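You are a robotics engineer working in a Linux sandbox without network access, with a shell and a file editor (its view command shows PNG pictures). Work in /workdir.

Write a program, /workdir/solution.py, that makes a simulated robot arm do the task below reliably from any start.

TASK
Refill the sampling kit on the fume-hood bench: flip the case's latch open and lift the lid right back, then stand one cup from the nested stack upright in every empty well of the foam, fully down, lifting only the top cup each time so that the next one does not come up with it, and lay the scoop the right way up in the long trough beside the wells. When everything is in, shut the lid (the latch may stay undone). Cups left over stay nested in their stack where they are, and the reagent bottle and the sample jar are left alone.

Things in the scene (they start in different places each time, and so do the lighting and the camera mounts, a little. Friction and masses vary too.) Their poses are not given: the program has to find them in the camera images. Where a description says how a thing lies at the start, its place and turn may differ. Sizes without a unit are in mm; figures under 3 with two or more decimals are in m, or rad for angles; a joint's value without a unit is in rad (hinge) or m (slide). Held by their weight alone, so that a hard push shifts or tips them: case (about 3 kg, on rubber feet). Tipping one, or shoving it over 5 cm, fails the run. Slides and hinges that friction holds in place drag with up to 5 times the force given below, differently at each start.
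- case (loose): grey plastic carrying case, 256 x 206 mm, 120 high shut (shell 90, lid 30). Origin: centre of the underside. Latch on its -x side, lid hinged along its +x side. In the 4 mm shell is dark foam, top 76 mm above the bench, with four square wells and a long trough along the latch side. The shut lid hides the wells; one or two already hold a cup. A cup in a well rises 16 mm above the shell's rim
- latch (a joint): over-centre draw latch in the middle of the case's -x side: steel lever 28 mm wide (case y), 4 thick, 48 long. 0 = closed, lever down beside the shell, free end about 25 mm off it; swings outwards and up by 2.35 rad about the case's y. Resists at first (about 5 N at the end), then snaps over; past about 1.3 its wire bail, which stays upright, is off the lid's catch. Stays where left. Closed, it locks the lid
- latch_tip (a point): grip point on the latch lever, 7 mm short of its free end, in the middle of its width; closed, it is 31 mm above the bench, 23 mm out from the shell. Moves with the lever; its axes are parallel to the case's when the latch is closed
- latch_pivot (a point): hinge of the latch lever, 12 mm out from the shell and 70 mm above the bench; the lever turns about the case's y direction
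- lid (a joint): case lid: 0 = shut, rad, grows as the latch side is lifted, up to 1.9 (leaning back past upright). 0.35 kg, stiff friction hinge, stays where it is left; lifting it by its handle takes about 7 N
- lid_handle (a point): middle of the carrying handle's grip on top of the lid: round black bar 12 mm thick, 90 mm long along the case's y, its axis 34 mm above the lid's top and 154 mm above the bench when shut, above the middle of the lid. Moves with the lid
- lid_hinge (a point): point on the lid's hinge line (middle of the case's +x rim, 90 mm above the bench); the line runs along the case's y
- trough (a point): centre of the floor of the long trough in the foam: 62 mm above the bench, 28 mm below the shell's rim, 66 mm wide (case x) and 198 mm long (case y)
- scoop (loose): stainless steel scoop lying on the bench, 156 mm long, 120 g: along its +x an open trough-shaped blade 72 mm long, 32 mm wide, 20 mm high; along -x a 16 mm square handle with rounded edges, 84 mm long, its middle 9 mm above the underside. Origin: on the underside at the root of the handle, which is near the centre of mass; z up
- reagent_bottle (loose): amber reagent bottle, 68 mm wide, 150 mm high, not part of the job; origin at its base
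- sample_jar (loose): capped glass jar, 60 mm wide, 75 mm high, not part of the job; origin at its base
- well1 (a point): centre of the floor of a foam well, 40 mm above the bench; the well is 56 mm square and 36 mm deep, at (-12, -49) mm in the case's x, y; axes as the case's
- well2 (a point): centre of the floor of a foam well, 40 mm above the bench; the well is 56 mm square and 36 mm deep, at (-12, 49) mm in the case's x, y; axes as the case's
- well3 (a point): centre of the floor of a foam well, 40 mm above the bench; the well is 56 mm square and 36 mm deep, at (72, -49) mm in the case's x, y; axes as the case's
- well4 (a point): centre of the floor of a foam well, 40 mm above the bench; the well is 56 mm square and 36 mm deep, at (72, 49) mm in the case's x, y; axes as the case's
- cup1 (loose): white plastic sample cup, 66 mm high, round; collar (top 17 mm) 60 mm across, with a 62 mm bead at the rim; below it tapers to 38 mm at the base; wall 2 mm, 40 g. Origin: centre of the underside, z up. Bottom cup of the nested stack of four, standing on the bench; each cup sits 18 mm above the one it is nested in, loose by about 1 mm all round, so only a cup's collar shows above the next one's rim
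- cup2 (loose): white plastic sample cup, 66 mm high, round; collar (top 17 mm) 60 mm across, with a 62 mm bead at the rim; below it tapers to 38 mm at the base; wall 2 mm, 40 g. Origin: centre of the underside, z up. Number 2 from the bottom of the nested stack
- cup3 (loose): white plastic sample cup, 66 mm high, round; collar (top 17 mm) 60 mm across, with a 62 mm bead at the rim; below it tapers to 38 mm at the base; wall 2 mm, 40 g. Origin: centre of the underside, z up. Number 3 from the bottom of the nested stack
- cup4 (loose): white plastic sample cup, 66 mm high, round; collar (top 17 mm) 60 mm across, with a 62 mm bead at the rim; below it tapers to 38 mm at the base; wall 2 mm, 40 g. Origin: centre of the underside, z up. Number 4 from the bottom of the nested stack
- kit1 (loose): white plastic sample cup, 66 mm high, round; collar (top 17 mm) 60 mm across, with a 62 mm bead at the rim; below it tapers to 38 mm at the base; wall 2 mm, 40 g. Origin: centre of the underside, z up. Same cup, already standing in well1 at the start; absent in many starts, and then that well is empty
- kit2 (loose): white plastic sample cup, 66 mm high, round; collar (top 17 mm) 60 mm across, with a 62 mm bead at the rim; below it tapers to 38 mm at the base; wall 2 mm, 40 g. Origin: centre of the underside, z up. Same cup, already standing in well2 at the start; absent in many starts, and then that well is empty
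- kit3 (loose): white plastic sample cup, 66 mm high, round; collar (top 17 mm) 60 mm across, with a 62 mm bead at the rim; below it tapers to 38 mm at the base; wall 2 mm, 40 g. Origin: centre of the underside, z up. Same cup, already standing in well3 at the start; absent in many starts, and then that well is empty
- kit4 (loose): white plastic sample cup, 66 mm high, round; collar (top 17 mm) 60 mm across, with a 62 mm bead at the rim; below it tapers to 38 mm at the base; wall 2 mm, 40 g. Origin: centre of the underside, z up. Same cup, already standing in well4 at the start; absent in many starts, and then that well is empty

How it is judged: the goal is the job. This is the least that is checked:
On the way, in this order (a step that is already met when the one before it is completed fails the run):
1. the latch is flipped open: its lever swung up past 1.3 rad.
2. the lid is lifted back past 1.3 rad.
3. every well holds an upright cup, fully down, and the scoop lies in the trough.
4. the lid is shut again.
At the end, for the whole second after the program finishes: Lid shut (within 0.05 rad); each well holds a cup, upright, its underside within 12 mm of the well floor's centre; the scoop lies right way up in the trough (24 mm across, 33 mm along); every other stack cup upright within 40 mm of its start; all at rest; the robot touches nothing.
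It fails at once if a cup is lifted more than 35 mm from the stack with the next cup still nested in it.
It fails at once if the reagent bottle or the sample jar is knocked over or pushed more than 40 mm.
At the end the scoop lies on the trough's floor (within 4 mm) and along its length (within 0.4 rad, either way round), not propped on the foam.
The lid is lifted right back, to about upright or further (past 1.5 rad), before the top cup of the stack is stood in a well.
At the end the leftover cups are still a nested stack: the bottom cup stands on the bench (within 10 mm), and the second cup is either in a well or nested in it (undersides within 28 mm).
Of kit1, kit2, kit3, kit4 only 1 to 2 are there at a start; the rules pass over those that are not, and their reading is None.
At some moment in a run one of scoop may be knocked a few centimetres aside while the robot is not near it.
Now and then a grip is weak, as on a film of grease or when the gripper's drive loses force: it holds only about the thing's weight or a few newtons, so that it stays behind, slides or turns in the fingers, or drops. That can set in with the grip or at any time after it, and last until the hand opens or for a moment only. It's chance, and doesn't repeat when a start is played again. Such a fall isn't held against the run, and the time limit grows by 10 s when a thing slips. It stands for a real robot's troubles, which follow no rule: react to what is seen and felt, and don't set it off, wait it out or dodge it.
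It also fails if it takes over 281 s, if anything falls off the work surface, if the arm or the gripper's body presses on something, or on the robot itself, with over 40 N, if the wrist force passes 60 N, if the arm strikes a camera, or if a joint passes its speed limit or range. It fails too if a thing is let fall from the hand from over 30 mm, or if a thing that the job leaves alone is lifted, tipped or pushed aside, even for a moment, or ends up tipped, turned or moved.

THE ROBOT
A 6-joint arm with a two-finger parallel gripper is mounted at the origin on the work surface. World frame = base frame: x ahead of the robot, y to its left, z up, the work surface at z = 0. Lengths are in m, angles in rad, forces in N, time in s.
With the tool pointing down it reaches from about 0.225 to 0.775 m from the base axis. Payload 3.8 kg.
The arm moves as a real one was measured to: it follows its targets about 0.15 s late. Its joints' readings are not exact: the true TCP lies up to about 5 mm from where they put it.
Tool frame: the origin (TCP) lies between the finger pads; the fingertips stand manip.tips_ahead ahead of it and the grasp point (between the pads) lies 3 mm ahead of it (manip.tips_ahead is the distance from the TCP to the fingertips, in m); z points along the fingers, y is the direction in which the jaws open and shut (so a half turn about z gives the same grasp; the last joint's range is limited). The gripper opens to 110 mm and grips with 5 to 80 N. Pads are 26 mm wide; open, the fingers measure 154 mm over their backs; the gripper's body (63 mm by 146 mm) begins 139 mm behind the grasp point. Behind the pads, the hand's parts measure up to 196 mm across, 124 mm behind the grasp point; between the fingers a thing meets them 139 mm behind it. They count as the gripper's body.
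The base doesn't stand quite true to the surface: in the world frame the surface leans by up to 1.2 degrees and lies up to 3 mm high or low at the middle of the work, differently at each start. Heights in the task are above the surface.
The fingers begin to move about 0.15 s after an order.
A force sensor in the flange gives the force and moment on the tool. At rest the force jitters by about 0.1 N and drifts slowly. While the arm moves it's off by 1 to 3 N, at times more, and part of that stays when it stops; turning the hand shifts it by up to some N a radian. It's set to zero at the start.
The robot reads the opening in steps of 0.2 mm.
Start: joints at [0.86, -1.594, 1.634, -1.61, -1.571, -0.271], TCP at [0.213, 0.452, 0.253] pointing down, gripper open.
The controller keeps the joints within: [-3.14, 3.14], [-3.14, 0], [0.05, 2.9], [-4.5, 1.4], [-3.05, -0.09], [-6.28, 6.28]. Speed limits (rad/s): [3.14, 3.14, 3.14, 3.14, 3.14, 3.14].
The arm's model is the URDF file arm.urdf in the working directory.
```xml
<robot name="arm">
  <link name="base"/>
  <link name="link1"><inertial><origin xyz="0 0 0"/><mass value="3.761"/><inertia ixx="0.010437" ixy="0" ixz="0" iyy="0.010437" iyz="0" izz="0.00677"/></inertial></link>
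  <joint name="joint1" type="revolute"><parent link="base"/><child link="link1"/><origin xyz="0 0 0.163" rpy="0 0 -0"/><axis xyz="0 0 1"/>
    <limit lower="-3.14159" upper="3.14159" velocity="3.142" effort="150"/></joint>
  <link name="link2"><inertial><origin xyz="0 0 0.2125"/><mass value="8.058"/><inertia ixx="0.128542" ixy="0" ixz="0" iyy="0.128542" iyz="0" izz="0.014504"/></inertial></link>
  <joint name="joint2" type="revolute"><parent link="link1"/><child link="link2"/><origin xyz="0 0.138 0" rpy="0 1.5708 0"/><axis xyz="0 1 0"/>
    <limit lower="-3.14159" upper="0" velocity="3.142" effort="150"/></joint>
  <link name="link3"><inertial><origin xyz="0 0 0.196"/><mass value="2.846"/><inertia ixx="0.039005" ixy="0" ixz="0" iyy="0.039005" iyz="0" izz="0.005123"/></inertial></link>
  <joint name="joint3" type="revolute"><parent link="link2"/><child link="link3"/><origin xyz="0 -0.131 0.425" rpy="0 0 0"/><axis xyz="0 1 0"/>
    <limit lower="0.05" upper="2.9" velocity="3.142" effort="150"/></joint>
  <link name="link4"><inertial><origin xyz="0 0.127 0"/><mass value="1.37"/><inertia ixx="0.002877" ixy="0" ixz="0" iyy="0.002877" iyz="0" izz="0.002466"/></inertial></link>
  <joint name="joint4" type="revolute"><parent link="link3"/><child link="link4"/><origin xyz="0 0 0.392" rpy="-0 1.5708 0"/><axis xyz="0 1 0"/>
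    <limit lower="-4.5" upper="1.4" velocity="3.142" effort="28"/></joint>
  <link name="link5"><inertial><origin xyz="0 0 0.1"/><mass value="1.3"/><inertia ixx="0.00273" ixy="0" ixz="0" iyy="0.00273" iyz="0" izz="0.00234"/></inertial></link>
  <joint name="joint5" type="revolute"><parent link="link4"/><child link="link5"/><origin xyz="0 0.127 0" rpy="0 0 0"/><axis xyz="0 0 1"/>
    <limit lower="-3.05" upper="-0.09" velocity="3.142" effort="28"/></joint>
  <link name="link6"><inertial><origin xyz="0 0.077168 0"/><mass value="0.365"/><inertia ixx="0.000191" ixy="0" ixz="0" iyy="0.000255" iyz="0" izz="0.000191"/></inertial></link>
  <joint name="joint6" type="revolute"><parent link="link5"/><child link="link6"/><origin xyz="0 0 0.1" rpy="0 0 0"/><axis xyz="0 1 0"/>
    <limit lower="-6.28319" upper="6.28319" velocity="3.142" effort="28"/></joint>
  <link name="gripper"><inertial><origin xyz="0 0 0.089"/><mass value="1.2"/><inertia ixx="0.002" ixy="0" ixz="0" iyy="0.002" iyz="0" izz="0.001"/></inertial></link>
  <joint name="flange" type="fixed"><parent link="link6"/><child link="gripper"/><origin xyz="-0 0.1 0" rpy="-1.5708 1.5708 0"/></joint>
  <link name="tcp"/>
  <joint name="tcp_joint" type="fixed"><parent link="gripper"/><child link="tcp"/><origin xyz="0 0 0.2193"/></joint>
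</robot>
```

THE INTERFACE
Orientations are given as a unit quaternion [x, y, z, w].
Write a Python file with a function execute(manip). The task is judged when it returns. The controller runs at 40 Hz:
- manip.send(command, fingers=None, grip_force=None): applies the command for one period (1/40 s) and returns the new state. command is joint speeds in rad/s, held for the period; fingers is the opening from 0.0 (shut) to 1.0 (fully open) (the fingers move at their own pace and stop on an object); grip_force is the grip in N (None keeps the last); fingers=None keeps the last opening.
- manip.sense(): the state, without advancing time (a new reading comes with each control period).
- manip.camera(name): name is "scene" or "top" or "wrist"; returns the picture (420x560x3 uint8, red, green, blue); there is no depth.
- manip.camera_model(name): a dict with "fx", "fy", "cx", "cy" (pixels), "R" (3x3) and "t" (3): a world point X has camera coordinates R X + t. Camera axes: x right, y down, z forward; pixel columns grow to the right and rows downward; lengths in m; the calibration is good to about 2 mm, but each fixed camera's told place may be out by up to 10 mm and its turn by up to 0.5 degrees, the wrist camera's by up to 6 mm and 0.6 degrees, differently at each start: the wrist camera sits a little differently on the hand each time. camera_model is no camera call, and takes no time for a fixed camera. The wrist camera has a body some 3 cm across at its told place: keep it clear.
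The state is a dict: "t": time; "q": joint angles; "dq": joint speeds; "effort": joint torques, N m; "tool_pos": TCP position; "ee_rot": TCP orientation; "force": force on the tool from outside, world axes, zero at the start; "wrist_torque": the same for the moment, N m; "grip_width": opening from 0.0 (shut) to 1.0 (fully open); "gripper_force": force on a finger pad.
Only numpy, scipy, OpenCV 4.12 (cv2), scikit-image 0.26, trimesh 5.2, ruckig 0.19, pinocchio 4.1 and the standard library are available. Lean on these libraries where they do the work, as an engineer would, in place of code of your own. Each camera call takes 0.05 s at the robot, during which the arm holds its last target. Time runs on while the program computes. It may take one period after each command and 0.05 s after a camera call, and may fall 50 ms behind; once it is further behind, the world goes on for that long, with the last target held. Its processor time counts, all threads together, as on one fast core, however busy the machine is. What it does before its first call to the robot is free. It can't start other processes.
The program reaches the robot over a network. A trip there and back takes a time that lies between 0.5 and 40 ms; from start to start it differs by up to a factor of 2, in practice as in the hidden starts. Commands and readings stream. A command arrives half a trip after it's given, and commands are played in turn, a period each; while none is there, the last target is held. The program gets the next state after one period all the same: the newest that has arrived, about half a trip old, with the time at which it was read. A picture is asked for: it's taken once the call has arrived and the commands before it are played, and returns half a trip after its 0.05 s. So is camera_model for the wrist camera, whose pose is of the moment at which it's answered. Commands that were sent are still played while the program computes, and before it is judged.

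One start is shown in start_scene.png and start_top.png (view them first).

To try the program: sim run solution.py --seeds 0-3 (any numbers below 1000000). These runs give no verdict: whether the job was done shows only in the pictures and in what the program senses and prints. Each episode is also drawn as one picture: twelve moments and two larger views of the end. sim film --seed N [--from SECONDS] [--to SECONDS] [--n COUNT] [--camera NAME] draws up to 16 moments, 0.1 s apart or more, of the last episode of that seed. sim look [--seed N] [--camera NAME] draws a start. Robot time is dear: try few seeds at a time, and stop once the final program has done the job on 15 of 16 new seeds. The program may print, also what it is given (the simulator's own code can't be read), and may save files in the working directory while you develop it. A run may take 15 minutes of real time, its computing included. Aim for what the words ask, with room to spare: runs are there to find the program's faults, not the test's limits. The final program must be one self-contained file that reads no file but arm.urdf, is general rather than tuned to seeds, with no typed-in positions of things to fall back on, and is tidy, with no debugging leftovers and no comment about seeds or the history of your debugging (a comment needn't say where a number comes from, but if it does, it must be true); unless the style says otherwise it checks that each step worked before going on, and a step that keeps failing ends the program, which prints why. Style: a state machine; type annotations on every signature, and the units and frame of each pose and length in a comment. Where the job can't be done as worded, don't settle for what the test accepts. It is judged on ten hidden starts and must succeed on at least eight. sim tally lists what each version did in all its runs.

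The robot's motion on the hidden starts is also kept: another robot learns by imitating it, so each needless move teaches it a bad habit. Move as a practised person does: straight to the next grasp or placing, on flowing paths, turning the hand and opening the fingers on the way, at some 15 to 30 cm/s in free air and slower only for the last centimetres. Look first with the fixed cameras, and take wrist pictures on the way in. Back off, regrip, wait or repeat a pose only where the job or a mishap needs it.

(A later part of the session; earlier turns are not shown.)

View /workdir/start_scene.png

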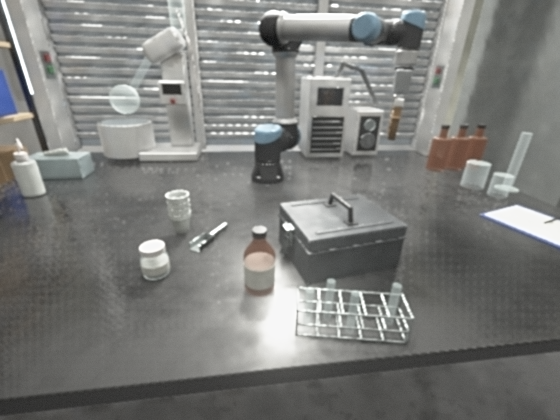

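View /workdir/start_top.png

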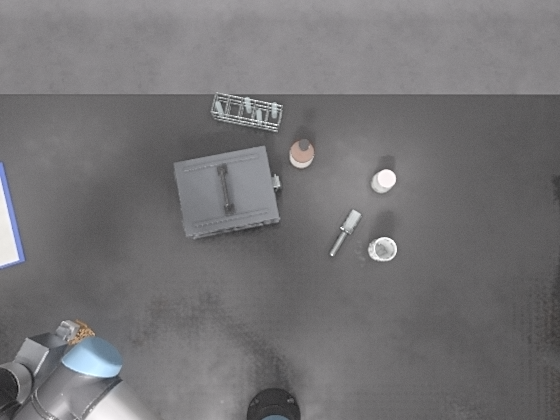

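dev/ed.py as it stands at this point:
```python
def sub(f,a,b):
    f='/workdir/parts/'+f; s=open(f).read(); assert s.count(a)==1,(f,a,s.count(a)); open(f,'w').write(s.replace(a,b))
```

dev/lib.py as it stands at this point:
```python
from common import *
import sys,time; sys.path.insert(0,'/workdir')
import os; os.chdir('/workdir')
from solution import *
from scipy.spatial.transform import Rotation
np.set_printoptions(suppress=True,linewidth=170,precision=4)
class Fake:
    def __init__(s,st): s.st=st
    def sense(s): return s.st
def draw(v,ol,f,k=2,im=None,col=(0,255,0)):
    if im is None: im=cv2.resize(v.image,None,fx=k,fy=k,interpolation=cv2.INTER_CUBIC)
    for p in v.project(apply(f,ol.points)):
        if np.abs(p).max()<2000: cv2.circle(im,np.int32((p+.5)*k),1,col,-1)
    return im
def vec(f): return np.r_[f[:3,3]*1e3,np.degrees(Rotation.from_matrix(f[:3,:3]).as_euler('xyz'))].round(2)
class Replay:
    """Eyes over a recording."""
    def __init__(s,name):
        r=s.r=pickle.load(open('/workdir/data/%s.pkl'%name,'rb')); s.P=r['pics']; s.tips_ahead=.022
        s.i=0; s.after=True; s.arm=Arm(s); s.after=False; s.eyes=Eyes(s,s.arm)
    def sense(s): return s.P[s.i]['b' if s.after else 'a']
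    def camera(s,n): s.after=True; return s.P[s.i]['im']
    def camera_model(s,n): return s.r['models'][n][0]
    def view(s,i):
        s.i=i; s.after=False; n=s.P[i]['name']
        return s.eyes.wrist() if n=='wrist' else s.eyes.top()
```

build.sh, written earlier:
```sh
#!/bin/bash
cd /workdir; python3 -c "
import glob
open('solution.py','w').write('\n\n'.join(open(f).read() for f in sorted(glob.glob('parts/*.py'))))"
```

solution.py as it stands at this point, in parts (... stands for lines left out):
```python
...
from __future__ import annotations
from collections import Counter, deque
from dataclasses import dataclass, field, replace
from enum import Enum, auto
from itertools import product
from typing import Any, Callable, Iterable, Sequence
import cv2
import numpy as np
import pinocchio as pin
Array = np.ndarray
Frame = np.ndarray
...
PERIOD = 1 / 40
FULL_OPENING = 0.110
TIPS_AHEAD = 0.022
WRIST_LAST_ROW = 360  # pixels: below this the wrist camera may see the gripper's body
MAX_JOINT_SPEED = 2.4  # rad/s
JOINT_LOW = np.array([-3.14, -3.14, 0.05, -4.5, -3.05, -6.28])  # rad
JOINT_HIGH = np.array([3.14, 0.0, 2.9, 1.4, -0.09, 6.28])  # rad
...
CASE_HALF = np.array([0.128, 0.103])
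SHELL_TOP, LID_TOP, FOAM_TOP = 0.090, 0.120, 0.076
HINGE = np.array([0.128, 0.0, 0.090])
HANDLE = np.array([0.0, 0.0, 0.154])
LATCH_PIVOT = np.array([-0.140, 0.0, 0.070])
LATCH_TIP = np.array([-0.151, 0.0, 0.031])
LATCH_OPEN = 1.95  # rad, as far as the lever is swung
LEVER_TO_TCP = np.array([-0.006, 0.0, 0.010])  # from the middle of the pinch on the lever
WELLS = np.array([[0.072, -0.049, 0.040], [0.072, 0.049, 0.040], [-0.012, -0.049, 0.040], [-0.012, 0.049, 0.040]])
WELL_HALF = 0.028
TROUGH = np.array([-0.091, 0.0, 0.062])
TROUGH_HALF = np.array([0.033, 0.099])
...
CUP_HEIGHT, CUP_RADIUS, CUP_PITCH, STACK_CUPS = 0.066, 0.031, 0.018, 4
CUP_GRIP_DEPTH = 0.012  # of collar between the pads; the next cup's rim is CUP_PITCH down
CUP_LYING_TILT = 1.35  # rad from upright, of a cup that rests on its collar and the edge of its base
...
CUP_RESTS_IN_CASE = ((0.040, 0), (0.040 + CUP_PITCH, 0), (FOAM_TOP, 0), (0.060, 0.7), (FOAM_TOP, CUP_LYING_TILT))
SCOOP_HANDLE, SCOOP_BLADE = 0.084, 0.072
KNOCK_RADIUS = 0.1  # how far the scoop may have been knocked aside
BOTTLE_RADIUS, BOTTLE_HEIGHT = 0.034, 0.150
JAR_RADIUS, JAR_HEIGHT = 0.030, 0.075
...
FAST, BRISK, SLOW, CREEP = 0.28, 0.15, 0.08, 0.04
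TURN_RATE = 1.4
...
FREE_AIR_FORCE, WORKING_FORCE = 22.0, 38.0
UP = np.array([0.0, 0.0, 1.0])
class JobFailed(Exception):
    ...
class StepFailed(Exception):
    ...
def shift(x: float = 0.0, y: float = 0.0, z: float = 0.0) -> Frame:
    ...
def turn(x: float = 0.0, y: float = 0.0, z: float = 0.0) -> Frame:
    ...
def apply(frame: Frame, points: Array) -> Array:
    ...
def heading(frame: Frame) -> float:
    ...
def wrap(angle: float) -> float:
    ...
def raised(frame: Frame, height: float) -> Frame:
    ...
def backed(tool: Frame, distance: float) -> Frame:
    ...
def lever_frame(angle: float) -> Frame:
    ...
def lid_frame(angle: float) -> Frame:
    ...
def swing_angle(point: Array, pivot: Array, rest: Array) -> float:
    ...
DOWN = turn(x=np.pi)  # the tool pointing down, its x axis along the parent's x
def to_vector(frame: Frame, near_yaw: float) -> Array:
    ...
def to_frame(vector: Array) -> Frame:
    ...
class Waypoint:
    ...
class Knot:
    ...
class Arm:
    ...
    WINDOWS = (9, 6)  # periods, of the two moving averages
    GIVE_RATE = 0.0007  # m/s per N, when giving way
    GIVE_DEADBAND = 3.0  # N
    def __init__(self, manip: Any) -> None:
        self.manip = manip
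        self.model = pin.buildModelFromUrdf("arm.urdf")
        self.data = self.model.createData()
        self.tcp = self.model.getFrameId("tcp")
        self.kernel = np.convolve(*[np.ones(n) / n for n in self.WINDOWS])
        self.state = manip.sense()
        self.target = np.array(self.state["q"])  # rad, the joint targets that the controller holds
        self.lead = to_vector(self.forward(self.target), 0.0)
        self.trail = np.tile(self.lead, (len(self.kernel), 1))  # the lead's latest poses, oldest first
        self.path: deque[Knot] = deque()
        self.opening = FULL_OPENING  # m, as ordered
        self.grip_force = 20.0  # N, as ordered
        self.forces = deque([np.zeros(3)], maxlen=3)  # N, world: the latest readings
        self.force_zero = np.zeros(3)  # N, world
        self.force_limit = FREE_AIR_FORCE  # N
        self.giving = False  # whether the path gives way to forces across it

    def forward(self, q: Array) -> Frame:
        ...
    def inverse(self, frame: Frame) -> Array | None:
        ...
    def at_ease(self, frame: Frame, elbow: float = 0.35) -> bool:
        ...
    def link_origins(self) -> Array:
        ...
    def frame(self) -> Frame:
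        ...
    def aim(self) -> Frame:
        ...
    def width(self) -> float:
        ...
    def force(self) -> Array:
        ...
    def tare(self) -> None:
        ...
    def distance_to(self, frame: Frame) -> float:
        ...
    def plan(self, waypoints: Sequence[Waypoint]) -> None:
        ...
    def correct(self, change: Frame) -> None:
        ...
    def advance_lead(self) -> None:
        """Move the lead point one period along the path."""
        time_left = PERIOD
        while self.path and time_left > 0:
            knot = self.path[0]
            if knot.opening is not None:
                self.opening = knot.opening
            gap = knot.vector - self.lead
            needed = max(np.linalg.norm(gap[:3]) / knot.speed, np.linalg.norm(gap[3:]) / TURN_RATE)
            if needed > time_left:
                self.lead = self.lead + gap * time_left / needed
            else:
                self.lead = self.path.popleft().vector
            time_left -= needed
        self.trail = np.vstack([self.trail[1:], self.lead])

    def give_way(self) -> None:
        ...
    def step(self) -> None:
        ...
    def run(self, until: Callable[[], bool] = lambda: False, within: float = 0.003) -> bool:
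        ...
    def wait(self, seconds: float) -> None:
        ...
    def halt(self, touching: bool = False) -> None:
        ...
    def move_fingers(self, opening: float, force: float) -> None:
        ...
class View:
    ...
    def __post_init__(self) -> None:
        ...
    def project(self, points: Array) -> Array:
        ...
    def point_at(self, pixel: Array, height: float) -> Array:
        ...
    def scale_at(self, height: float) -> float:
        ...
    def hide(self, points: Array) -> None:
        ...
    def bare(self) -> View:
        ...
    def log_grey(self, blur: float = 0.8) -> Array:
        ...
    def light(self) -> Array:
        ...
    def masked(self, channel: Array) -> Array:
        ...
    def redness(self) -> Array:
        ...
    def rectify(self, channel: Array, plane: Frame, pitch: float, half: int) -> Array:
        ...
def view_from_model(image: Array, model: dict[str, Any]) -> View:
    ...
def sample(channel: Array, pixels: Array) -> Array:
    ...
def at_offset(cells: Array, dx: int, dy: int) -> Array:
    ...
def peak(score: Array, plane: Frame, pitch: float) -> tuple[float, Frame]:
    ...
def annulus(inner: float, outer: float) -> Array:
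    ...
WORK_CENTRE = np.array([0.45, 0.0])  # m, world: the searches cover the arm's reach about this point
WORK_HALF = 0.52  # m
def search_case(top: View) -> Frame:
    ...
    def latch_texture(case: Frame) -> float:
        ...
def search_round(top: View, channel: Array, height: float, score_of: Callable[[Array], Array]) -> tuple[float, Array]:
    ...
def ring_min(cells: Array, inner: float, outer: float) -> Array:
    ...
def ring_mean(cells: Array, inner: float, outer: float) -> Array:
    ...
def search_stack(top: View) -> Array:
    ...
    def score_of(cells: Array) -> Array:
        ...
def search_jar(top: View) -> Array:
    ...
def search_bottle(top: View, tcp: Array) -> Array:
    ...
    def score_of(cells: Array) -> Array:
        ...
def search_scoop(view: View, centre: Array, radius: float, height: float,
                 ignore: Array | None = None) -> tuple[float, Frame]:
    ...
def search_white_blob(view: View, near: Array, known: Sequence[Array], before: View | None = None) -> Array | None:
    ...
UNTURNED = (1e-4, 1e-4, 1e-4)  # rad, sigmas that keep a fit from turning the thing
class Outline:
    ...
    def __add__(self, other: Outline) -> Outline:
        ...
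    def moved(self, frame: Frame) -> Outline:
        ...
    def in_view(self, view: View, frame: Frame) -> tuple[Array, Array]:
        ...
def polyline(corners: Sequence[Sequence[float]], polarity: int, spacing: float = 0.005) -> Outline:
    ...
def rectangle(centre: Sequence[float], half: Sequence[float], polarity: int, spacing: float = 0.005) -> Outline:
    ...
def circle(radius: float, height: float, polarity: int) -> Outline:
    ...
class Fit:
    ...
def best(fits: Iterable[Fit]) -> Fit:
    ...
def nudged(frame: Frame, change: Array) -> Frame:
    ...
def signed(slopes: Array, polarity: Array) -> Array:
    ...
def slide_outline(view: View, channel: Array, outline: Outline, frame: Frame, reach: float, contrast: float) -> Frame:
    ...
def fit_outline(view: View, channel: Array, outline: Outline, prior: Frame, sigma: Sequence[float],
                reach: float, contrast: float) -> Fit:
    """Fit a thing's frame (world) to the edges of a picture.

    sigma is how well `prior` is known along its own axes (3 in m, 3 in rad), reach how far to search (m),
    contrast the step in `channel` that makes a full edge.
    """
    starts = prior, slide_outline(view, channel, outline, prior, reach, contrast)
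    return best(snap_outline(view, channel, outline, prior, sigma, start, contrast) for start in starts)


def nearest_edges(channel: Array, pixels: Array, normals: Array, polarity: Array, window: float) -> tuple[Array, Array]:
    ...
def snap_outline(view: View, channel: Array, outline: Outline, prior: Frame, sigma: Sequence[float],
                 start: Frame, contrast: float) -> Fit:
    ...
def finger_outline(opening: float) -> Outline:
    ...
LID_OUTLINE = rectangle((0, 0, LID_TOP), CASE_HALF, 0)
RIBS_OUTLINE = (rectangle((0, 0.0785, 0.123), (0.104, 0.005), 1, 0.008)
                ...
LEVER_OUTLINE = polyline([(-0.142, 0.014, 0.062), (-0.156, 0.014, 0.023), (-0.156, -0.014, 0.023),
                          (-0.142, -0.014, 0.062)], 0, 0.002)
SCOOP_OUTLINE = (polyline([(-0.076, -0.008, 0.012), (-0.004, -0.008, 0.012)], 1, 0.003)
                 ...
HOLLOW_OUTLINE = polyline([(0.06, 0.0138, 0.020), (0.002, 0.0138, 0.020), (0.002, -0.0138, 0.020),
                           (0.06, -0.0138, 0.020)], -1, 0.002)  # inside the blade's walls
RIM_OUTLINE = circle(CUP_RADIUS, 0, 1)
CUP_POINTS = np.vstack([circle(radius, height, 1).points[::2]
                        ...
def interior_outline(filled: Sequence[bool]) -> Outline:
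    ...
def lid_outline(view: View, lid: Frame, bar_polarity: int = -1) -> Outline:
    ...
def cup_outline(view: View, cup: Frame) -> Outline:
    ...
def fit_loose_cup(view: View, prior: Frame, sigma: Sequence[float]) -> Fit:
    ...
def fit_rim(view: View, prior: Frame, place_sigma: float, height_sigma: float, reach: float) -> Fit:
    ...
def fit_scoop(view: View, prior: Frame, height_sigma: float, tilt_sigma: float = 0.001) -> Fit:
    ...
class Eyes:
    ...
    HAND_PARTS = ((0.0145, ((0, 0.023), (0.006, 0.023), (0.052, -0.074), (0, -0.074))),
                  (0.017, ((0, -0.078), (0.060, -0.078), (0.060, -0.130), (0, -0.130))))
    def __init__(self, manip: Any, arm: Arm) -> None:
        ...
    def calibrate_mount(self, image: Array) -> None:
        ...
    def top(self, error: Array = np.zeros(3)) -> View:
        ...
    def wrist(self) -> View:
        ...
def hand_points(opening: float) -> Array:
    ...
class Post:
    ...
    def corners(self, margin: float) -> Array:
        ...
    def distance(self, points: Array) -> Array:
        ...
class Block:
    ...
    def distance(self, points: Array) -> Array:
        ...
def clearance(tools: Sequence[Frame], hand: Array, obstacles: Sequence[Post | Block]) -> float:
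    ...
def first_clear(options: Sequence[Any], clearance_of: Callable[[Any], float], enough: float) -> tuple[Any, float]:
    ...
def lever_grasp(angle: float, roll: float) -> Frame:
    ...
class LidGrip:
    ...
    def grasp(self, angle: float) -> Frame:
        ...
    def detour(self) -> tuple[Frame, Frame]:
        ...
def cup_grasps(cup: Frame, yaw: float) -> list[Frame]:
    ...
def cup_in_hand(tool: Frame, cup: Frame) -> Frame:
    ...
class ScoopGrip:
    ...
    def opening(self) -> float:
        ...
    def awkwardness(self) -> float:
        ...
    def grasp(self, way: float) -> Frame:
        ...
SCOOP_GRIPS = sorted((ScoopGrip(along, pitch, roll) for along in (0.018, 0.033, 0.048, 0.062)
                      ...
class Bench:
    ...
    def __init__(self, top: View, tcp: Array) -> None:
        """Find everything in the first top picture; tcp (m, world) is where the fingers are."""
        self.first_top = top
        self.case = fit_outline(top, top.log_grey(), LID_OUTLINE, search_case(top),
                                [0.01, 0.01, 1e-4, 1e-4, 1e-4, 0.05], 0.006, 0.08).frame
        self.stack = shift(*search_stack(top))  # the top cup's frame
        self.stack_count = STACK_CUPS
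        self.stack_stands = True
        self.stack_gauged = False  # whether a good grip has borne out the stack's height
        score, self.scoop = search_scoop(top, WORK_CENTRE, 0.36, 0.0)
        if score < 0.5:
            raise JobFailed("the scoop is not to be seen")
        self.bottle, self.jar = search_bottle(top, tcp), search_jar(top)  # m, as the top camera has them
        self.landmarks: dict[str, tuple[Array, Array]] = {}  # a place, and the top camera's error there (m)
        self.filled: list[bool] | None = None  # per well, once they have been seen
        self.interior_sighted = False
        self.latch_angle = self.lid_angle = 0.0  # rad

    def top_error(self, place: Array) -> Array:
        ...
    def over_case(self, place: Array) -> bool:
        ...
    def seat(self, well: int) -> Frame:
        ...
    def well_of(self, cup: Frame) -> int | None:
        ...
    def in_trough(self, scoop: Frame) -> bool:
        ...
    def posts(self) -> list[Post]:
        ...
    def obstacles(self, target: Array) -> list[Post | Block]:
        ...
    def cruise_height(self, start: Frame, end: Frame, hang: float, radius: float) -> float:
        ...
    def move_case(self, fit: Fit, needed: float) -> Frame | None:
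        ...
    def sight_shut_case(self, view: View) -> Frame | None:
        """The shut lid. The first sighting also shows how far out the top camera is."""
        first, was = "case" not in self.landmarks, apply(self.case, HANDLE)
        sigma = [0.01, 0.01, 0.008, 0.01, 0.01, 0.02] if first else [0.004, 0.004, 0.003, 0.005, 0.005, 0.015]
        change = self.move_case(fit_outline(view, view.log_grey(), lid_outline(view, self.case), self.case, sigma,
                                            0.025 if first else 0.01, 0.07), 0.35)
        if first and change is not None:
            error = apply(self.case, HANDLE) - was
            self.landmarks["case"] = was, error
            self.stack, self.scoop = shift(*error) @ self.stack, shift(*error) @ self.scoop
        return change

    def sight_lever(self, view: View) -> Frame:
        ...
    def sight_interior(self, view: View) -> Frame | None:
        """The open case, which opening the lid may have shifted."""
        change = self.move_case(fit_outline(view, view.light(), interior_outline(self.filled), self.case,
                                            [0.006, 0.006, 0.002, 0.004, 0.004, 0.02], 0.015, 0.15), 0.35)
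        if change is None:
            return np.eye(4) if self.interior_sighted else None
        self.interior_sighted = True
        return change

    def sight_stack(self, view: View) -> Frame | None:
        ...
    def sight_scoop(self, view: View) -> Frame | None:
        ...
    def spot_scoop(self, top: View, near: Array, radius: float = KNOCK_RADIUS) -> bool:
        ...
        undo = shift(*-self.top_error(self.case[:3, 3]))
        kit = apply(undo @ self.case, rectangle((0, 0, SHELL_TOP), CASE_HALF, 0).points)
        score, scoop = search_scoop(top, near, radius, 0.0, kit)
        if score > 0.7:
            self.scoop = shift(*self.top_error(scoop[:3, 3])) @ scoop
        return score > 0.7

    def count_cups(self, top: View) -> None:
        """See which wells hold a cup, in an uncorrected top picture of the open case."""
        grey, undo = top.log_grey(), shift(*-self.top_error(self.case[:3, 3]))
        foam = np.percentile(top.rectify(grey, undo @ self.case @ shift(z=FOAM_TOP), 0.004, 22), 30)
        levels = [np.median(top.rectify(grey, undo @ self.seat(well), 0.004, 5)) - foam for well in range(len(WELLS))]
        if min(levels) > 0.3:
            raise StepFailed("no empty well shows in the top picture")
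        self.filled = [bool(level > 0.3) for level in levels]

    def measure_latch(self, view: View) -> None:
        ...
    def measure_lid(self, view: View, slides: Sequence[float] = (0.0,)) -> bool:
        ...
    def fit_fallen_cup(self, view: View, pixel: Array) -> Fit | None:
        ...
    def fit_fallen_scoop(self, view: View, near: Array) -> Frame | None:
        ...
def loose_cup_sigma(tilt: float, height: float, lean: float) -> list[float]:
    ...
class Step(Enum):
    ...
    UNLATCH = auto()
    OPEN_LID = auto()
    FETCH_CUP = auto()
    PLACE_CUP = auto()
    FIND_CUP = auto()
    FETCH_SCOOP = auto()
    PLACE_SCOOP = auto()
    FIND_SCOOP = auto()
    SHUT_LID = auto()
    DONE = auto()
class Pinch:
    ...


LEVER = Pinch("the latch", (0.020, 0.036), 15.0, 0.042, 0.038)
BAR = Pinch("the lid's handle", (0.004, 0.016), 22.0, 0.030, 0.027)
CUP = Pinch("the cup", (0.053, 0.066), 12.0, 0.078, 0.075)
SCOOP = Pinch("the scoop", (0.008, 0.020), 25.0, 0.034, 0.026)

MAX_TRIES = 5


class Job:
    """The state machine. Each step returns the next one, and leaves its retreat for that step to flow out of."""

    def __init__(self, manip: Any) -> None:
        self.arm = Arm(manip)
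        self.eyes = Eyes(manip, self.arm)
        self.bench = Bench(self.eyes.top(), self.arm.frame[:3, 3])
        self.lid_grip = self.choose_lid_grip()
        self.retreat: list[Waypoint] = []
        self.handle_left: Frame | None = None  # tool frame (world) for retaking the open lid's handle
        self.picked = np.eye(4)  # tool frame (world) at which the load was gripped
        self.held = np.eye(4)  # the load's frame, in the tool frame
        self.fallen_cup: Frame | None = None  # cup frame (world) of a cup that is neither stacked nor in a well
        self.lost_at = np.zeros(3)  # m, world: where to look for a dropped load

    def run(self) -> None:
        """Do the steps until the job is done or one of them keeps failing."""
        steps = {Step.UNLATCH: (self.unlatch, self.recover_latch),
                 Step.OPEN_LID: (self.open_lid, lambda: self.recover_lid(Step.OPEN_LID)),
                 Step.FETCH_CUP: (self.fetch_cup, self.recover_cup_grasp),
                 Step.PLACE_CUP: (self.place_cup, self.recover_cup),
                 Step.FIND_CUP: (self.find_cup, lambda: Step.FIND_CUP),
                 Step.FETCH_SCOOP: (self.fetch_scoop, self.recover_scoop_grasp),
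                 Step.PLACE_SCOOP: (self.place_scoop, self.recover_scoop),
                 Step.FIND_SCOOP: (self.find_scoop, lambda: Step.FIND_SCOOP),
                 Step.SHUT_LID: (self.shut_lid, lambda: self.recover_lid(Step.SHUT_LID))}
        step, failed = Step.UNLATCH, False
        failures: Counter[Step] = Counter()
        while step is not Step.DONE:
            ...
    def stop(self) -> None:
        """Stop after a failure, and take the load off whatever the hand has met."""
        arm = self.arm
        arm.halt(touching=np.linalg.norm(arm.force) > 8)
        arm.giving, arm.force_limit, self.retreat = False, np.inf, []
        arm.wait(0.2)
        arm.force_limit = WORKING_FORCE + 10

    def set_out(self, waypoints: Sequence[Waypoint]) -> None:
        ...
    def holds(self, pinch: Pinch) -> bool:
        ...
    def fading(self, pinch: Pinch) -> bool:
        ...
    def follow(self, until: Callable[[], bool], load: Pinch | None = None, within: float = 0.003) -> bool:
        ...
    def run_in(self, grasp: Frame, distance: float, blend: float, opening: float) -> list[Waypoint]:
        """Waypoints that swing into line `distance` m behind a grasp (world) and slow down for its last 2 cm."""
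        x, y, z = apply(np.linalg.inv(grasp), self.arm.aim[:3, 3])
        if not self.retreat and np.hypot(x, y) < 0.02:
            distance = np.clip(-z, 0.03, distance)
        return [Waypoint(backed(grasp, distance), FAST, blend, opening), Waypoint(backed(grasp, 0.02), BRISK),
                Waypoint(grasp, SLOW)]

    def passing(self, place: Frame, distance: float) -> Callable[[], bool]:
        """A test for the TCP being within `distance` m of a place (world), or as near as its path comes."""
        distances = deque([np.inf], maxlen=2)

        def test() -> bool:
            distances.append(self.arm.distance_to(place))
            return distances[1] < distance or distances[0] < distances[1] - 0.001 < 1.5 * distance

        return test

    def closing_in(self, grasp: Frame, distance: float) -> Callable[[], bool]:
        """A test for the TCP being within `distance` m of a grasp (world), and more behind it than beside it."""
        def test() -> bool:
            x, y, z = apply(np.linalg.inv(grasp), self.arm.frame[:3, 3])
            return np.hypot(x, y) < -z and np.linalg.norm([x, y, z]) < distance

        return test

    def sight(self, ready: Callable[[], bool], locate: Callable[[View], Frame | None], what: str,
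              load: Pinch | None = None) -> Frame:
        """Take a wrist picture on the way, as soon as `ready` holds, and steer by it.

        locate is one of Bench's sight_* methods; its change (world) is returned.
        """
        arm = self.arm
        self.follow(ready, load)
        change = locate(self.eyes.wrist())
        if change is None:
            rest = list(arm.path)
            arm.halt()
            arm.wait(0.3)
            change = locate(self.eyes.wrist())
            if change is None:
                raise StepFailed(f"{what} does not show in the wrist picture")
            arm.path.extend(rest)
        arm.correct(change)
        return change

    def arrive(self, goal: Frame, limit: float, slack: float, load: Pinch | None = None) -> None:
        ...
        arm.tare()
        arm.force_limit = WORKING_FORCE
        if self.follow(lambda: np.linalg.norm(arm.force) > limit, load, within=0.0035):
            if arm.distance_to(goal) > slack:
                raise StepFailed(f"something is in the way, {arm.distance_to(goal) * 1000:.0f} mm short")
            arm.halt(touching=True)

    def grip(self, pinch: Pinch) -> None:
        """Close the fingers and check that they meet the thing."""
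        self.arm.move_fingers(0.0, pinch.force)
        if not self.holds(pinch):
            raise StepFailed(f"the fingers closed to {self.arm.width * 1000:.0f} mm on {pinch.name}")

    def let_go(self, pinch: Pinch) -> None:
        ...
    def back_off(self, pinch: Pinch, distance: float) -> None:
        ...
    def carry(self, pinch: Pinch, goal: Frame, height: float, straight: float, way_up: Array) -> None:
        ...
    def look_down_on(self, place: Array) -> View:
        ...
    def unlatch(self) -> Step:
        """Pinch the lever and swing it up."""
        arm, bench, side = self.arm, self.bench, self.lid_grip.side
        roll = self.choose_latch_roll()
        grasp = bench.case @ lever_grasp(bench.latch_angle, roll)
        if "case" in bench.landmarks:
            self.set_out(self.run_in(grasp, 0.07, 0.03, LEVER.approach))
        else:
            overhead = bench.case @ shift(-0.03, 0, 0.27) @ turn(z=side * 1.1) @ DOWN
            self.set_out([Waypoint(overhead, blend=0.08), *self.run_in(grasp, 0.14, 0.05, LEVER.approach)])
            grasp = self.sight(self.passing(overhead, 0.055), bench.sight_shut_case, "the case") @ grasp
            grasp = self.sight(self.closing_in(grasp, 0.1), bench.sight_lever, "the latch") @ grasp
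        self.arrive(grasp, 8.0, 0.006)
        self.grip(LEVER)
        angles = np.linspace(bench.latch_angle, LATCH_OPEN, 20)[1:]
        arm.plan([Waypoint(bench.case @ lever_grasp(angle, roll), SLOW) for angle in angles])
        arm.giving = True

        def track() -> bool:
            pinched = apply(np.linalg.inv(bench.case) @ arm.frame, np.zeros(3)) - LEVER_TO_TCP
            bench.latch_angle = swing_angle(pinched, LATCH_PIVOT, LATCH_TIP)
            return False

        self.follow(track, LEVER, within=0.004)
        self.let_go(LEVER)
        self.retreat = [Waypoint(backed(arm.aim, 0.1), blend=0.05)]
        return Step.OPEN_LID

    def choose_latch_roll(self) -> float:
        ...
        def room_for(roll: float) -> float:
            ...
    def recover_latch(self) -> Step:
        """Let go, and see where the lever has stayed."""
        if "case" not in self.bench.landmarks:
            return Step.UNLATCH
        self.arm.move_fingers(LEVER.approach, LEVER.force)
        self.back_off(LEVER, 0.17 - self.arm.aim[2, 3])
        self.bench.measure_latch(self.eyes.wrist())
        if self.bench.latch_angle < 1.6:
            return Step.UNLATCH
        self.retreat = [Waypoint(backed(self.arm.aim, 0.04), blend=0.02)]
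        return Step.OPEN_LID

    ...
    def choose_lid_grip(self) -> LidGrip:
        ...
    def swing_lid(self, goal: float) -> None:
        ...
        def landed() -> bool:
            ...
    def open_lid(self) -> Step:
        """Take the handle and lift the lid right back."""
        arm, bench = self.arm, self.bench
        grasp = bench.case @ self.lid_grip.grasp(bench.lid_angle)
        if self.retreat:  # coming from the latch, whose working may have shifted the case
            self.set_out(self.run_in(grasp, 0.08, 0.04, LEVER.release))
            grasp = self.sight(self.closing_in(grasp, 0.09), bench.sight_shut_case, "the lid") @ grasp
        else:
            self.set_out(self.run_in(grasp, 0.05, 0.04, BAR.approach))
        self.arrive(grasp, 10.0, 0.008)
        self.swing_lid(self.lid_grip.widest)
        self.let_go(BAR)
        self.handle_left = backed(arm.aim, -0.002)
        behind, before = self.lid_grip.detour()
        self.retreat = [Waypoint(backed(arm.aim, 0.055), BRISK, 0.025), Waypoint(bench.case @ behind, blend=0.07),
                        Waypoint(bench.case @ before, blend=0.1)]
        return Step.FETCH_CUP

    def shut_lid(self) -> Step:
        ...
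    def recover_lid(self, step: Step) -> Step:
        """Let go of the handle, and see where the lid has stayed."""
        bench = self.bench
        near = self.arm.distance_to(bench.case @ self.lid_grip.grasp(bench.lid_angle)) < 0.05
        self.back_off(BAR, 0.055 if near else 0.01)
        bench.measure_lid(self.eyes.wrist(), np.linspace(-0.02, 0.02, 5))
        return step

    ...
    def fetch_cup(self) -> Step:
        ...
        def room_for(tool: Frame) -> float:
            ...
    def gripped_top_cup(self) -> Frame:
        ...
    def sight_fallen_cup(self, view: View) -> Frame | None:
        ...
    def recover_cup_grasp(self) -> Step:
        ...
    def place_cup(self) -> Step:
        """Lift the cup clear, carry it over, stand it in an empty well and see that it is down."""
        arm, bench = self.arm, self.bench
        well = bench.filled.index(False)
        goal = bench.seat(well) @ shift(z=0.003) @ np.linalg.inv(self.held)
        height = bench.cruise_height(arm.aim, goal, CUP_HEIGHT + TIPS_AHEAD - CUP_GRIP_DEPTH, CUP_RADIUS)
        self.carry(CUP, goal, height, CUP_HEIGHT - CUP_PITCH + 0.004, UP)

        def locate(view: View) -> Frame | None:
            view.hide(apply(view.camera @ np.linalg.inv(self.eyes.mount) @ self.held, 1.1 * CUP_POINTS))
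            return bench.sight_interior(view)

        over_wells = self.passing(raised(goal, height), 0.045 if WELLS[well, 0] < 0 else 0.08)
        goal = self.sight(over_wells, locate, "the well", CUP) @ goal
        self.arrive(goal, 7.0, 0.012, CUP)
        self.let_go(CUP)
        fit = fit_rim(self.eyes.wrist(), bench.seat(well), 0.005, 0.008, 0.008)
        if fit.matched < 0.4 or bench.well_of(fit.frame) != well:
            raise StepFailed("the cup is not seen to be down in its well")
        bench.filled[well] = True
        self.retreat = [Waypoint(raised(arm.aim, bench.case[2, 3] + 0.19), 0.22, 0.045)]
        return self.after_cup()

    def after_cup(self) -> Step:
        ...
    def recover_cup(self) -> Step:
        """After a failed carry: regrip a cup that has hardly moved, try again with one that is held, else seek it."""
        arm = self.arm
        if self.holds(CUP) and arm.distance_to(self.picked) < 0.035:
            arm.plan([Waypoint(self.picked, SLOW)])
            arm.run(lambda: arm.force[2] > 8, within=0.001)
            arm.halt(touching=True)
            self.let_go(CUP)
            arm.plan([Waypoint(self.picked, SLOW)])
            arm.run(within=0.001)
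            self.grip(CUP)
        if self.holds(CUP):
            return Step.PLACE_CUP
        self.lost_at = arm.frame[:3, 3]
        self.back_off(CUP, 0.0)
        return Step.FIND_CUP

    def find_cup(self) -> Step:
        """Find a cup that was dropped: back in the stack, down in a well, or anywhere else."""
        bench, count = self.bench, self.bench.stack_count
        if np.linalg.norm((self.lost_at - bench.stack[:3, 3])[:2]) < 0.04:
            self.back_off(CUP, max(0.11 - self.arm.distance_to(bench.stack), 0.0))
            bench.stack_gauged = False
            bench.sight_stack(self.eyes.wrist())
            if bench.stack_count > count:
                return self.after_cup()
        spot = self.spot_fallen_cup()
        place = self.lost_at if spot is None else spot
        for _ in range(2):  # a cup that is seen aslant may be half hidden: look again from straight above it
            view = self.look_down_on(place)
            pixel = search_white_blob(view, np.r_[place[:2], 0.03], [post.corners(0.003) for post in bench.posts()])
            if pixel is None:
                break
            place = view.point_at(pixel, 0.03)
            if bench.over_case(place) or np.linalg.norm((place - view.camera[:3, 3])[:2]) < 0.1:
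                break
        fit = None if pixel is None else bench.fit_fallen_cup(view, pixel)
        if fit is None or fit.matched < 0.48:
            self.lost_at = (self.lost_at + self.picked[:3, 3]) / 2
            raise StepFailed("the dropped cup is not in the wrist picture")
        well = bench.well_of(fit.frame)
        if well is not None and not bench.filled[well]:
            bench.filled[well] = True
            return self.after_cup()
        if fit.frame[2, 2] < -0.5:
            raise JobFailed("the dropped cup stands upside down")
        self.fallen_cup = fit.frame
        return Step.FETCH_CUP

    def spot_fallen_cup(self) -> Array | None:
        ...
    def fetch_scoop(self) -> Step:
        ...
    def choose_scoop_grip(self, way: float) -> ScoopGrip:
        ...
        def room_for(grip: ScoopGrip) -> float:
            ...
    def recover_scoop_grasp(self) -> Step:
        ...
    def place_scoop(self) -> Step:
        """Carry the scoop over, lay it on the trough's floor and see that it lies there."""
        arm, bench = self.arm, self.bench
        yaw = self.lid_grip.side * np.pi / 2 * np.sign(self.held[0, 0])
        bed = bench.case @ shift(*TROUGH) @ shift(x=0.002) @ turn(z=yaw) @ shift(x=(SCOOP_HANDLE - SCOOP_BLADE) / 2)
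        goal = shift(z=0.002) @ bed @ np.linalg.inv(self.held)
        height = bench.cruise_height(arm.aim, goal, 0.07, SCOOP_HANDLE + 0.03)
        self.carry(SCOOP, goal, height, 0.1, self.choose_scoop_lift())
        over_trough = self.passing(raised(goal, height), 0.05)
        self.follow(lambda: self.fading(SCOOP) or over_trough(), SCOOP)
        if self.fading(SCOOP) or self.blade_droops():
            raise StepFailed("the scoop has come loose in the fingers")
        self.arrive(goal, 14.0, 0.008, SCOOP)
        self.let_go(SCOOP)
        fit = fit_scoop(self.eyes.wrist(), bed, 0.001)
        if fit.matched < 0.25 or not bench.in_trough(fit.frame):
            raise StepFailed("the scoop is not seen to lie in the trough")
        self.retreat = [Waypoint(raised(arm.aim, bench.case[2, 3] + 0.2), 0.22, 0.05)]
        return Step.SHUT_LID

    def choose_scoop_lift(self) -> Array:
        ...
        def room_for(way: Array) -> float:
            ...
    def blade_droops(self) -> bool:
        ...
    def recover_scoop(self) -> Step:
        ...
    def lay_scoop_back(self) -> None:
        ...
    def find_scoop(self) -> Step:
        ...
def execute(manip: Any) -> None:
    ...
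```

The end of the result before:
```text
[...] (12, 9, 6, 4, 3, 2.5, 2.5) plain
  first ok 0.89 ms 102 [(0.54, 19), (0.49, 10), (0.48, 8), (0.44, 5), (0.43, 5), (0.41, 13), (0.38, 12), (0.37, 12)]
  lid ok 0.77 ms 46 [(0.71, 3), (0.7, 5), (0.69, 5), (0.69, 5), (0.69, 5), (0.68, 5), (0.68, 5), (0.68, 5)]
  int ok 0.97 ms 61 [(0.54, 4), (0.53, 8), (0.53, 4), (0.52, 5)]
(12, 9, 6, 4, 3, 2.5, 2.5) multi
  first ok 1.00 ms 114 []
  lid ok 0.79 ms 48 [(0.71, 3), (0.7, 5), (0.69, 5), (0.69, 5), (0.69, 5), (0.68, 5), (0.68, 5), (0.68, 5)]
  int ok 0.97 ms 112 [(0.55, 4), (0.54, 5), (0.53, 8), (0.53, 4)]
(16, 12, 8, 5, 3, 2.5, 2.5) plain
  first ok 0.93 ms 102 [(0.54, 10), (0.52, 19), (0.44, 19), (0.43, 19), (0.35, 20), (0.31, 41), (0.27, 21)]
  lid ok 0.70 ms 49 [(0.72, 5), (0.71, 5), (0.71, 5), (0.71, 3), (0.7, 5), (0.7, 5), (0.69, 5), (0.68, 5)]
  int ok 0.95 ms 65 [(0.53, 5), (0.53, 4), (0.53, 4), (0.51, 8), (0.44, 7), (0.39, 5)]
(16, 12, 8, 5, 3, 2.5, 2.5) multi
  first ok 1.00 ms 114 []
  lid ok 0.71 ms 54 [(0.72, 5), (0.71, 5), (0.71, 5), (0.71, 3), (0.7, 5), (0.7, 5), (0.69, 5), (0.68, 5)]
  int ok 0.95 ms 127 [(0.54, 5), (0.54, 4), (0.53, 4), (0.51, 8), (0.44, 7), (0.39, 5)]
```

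```bash
cd /workdir/dev; python3 - <<'E'
from ed import sub
sub('4_fit.py','''                reach: float, contrast: float) -> Fit:''','''                reach: float, contrast: float, enough: float = 0.0) -> Fit:''')
sub('4_fit.py','''    contrast the step in `channel` that makes a full edge.
    """
    starts = prior, slide_outline(view, channel, outline, prior, reach, contrast)
    return best(snap_outline(view, channel, outline, prior, sigma, start, contrast) for start in starts)
''','''    contrast the step in `channel` that makes a full edge. While less than `enough` is matched, the search
    is repeated from other heights and headings.
    """
    fit = snap_outline(view, channel, outline, prior, sigma, prior, contrast)
    for up, about in ((0, 0), (1, 0), (-1, 0), (0, 1), (0, -1)):
        start = slide_outline(view, channel, outline, prior @ shift(z=up * sigma[2]) @ turn(z=about * sigma[5]),
                              reach, contrast)
        fit = best([fit, snap_outline(view, channel, outline, prior, sigma, start, contrast)])
        if fit.matched >= enough:
            break
    return fit
''')
sub('1_arm.py','''        self.giving = False  #''','''        self.pace = 1.0  # the share of the planned speed at which the path is run
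        self.giving = False  #''')
sub('1_arm.py','time_left = PERIOD\n','time_left = PERIOD * self.pace\n')
sub('6_job.py','''        self.interior_sighted = False
''','''        self.case_sighted = self.interior_sighted = False
        self.sharpness: float | None = None  # the share of the lid matched in the first picture taken at speed
''')
sub('6_job.py','''        """The shut lid. The first sighting also shows how far out the top camera is."""
        first, was = "case" not in self.landmarks, apply(self.case, HANDLE)
        sigma = [0.01, 0.01, 0.008, 0.01, 0.01, 0.02] if first else [0.004, 0.004, 0.003, 0.005, 0.005, 0.015]
        change = self.move_case(fit_outline(view, view.log_grey(), lid_outline(view, self.case), self.case, sigma,
                                            0.025 if first else 0.01, 0.07), 0.35)
        if first and change is not None:
            error''','''        """The shut lid. The first sighting also shows how blurred pictures are and how far out the top camera is."""
        sigma, reach, enough = (([0.004, 0.004, 0.003, 0.005, 0.005, 0.015], 0.01, 0.45) if self.case_sighted
                                else ([0.01, 0.01, 0.008, 0.01, 0.01, 0.02], 0.025, 0.6))
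        fit = fit_outline(view, view.log_grey(), lid_outline(view, self.case), self.case, sigma, reach, 0.07, enough)
        was, needed = apply(self.case, HANDLE), 0.35
        if self.sharpness is None:
            self.sharpness, needed = fit.matched, 0.55
        change = self.move_case(fit, needed)
        self.case_sighted |= change is not None
        if change is not None and "case" not in self.landmarks:
            error''')
sub('6_job.py','[0.006, 0.006, 0.002, 0.004, 0.004, 0.02], 0.015, 0.15), 0.35)','[0.006, 0.006, 0.002, 0.004, 0.004, 0.02], 0.018, 0.15, 0.48), 0.35)')
sub('6_job.py','''    def count_cups(self''','''    def cup_seated(self, view: View, well: int) -> bool:
        """Whether a wrist view shows a cup fully down in this well."""
        fit = fit_rim(view, self.seat(well), 0.005, 0.008, 0.008)
        return fit.matched > 0.4 and self.well_of(fit.frame) == well

    def count_cups(self''')
sub('6_job.py','''        fit = fit_rim(self.eyes.wrist(), bench.seat(well), 0.005, 0.008, 0.008)
        if fit.matched < 0.4 or bench.well_of(fit.frame) != well:
''','''        if not bench.cup_seated(self.eyes.wrist(), well):
''')
sub('6_job.py','''        arm.giving, arm.force_limit, self.retreat = False, np.inf, []
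        arm.wait(0.2)
        arm.force_limit = WORKING_FORCE + 10''','''        arm.giving, arm.pace, arm.force_limit, self.retreat = False, 1.0, np.inf, []
        arm.wait(0.2)
        arm.force_limit = FREE_AIR_FORCE + max(np.linalg.norm(arm.force), 6.0)''')
s=open('/workdir/parts/6_job.py').read()
a=s.index('    def passing(self'); b=s.index('        change = locate(self.eyes.wrist())\n        if change is None:\n            rest')
s=s[:a]+'''    def sight(self, ready: Callable[[Frame], bool], locate: Callable[[View], Frame | None], what: str,
              load: Pinch | None = None) -> Frame:
        """Take a wrist picture on the way, as soon as `ready` holds for the tool frame (world), and steer by it.

        The hand eases off for it if pictures are blurred. locate is one of Bench's sight_* methods; its
        change (world) is returned.
        """
        arm = self.arm
        self.follow(lambda: ready(arm.aim) or not arm.path, load)
        arm.pace = float(np.interp(self.bench.sharpness or 1.0, [0.45, 0.65], [0.2, 1.0]))
        self.follow(lambda: ready(arm.frame), load)
        arm.pace = 1.0
'''+s[b:]
open('/workdir/parts/6_job.py','w').write(s)
sub('6_job.py','''MAX_TRIES = 5

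''','''MAX_TRIES = 5


def passing(place: Frame, distance: float) -> Callable[[Frame], bool]:
    """A test for a moving tool frame being within `distance` m of a place, or as near as its path comes (world)."""
    distances = deque([np.inf], maxlen=2)

    def test(tool: Frame) -> bool:
        distances.append(np.linalg.norm((tool - place)[:3, 3]))
        there = distances[1] < distance or distances[0] < distances[1] - 0.001 < 1.5 * distance
        if there:
            distances.append(np.inf)
        return there

    return test


def closing_in(grasp: Frame, distance: float) -> Callable[[Frame], bool]:
    """A test for a tool frame being within `distance` m of a grasp (world), and more behind it than beside it."""
    def test(tool: Frame) -> bool:
        x, y, z = apply(np.linalg.inv(grasp), tool[:3, 3])
        return np.hypot(x, y) < -z and np.linalg.norm([x, y, z]) < distance

    return test

''')
s=open('/workdir/parts/6_job.py').read()
s=s.replace('self.passing(','passing(').replace('self.closing_in(','closing_in(').replace('over_trough()','over_trough(arm.frame)')
open('/workdir/parts/6_job.py','w').write(s)
sub('6_job.py','''        if "case" in bench.landmarks:
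            self.set_out''','''        if bench.case_sighted:
            self.set_out''')
sub('6_job.py','''        """Let go, and see where the lever has stayed."""
        if "case" not in self.bench.landmarks:
            return Step.UNLATCH
        self.arm.move_fingers(LEVER.approach, LEVER.force)
        self.back_off(LEVER, 0.17 - self.arm.aim[2, 3])
        self.bench.measure_latch(self.eyes.wrist())
        if self.bench.latch_angle < 1.6:
            return Step.UNLATCH
        self.retreat = [Waypoint(backed(self.arm.aim, 0.04), blend=0.02)]''','''        """Let go, and see where the lever has stayed; if it was missed, the case is sighted afresh."""
        arm, bench = self.arm, self.bench
        if not bench.case_sighted:
            return Step.UNLATCH
        arm.move_fingers(LEVER.approach, LEVER.force)
        self.back_off(LEVER, 0.17 - arm.aim[2, 3])
        if bench.latch_angle == 0:
            bench.case_sighted = False
            return Step.UNLATCH
        bench.measure_latch(self.eyes.wrist())
        if bench.latch_angle < 1.6:
            return Step.UNLATCH
        self.retreat = [Waypoint(backed(arm.aim, 0.04), blend=0.02)]''')
sub('6_job.py','''        """Let go of the handle, and see where the lid has stayed."""''','''        """Let go of the handle, and see where the lid has stayed; if it was missed, the case is sighted afresh."""''')
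sub('6_job.py','''        bench.measure_lid(self.eyes.wrist(), np.linspace(-0.02, 0.02, 5))
''','''        if step is Step.OPEN_LID and bench.lid_angle == 0:
            bench.case_sighted = False
            bench.sight_shut_case(self.eyes.wrist())
        else:
            bench.measure_lid(self.eyes.wrist(), np.linspace(-0.02, 0.02, 5))
''')
sub('6_job.py','''            arm.plan([Waypoint(self.picked, SLOW)])
            arm.run(lambda: arm.force[2] > 8, within=0.001)
            arm.halt(touching=True)
            self.let_go(CUP)
            arm.plan([Waypoint(self.picked, SLOW)])
            arm.run(within=0.001)
            self.grip(CUP)''','''            self.feel_way_to(self.picked)
            self.let_go(CUP)
            self.feel_way_to(self.picked)
            self.grip(CUP)''')
sub('6_job.py','''    def grip(self, pinch''','''    def feel_way_to(self, goal: Frame) -> None:
        """Creep to a nearby tool frame (world), or until a touch is felt."""
        arm = self.arm
        arm.tare()
        arm.plan([Waypoint(goal, CREEP)])
        if arm.run(lambda: np.linalg.norm(arm.force) > 6, within=0.001):
            arm.halt(touching=True)

    def grip(self, pinch''')
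sub('6_job.py','''            view = self.look_down_on(place)
            pixel''','''            view = self.look_down_on(place)
            if bench.over_case(place) and bench.note_seated_cup(view):
                return self.after_cup()
            pixel''')
sub('6_job.py','''    def count_cups(self''','''    def note_seated_cup(self, view: View) -> bool:
        """Sight the open case afresh; returns whether a well that was empty now holds a cup."""
        self.sight_interior(view)
        before = self.filled
        self.filled = [full or self.cup_seated(view, well) for well, full in enumerate(before)]
        return self.filled != before

    def count_cups(self''')
E
../build.sh; awk 'length>120' ../solution.py
cat > t42.py <<'E'
from lib import *
for n,idx in (('r_7490',(2,3)),('r_19025',(2,)),('r_43679',(2,))):
    R=Replay(n); b=Bench(R.view(1),R.arm.frame[:3,3]); mv=b.move_case
    def spy(fit,n): print('  matched',round(fit.matched,2),vec(fit.frame)); return mv(fit,n)
    b.move_case=spy
    for i in idx: print(n,i,b.sight_shut_case(R.view(i)) is not None)
    if n=='r_7490':
        b.sight_lever(R.view(4)); b.sight_shut_case(R.view(5)); b.filled=[False,True,False,False]; print(b.note_seated_cup(R.view(12)),b.filled, b.cup_seated(R.view(10),0))
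E
python3 t42.py
```

```text
  matched 0.29 [439.31 229.96   2.08  -0.12  -0.02  96.62]
r_7490 2 False
  matched 0.7 [438.57 233.49   2.93  -0.67   0.28  97.33]
r_7490 3 True
  matched 0.82 [438.99 231.61   2.83  -0.67   0.28  97.33]
  matched 0.46 [437.59 233.21   2.59  -0.75   0.24  98.2 ]
  matched 0.64 [441.55 236.7    4.01  -0.75   0.2   97.54]
True [True, True, False, False] True
  matched 0.39 [627.21  94.79   2.31  -0.05   0.    83.56]
r_19025 2 False
  matched 0.71 [542.79 286.69   4.45  -0.85  -0.66  88.18]
r_43679 2 True
```

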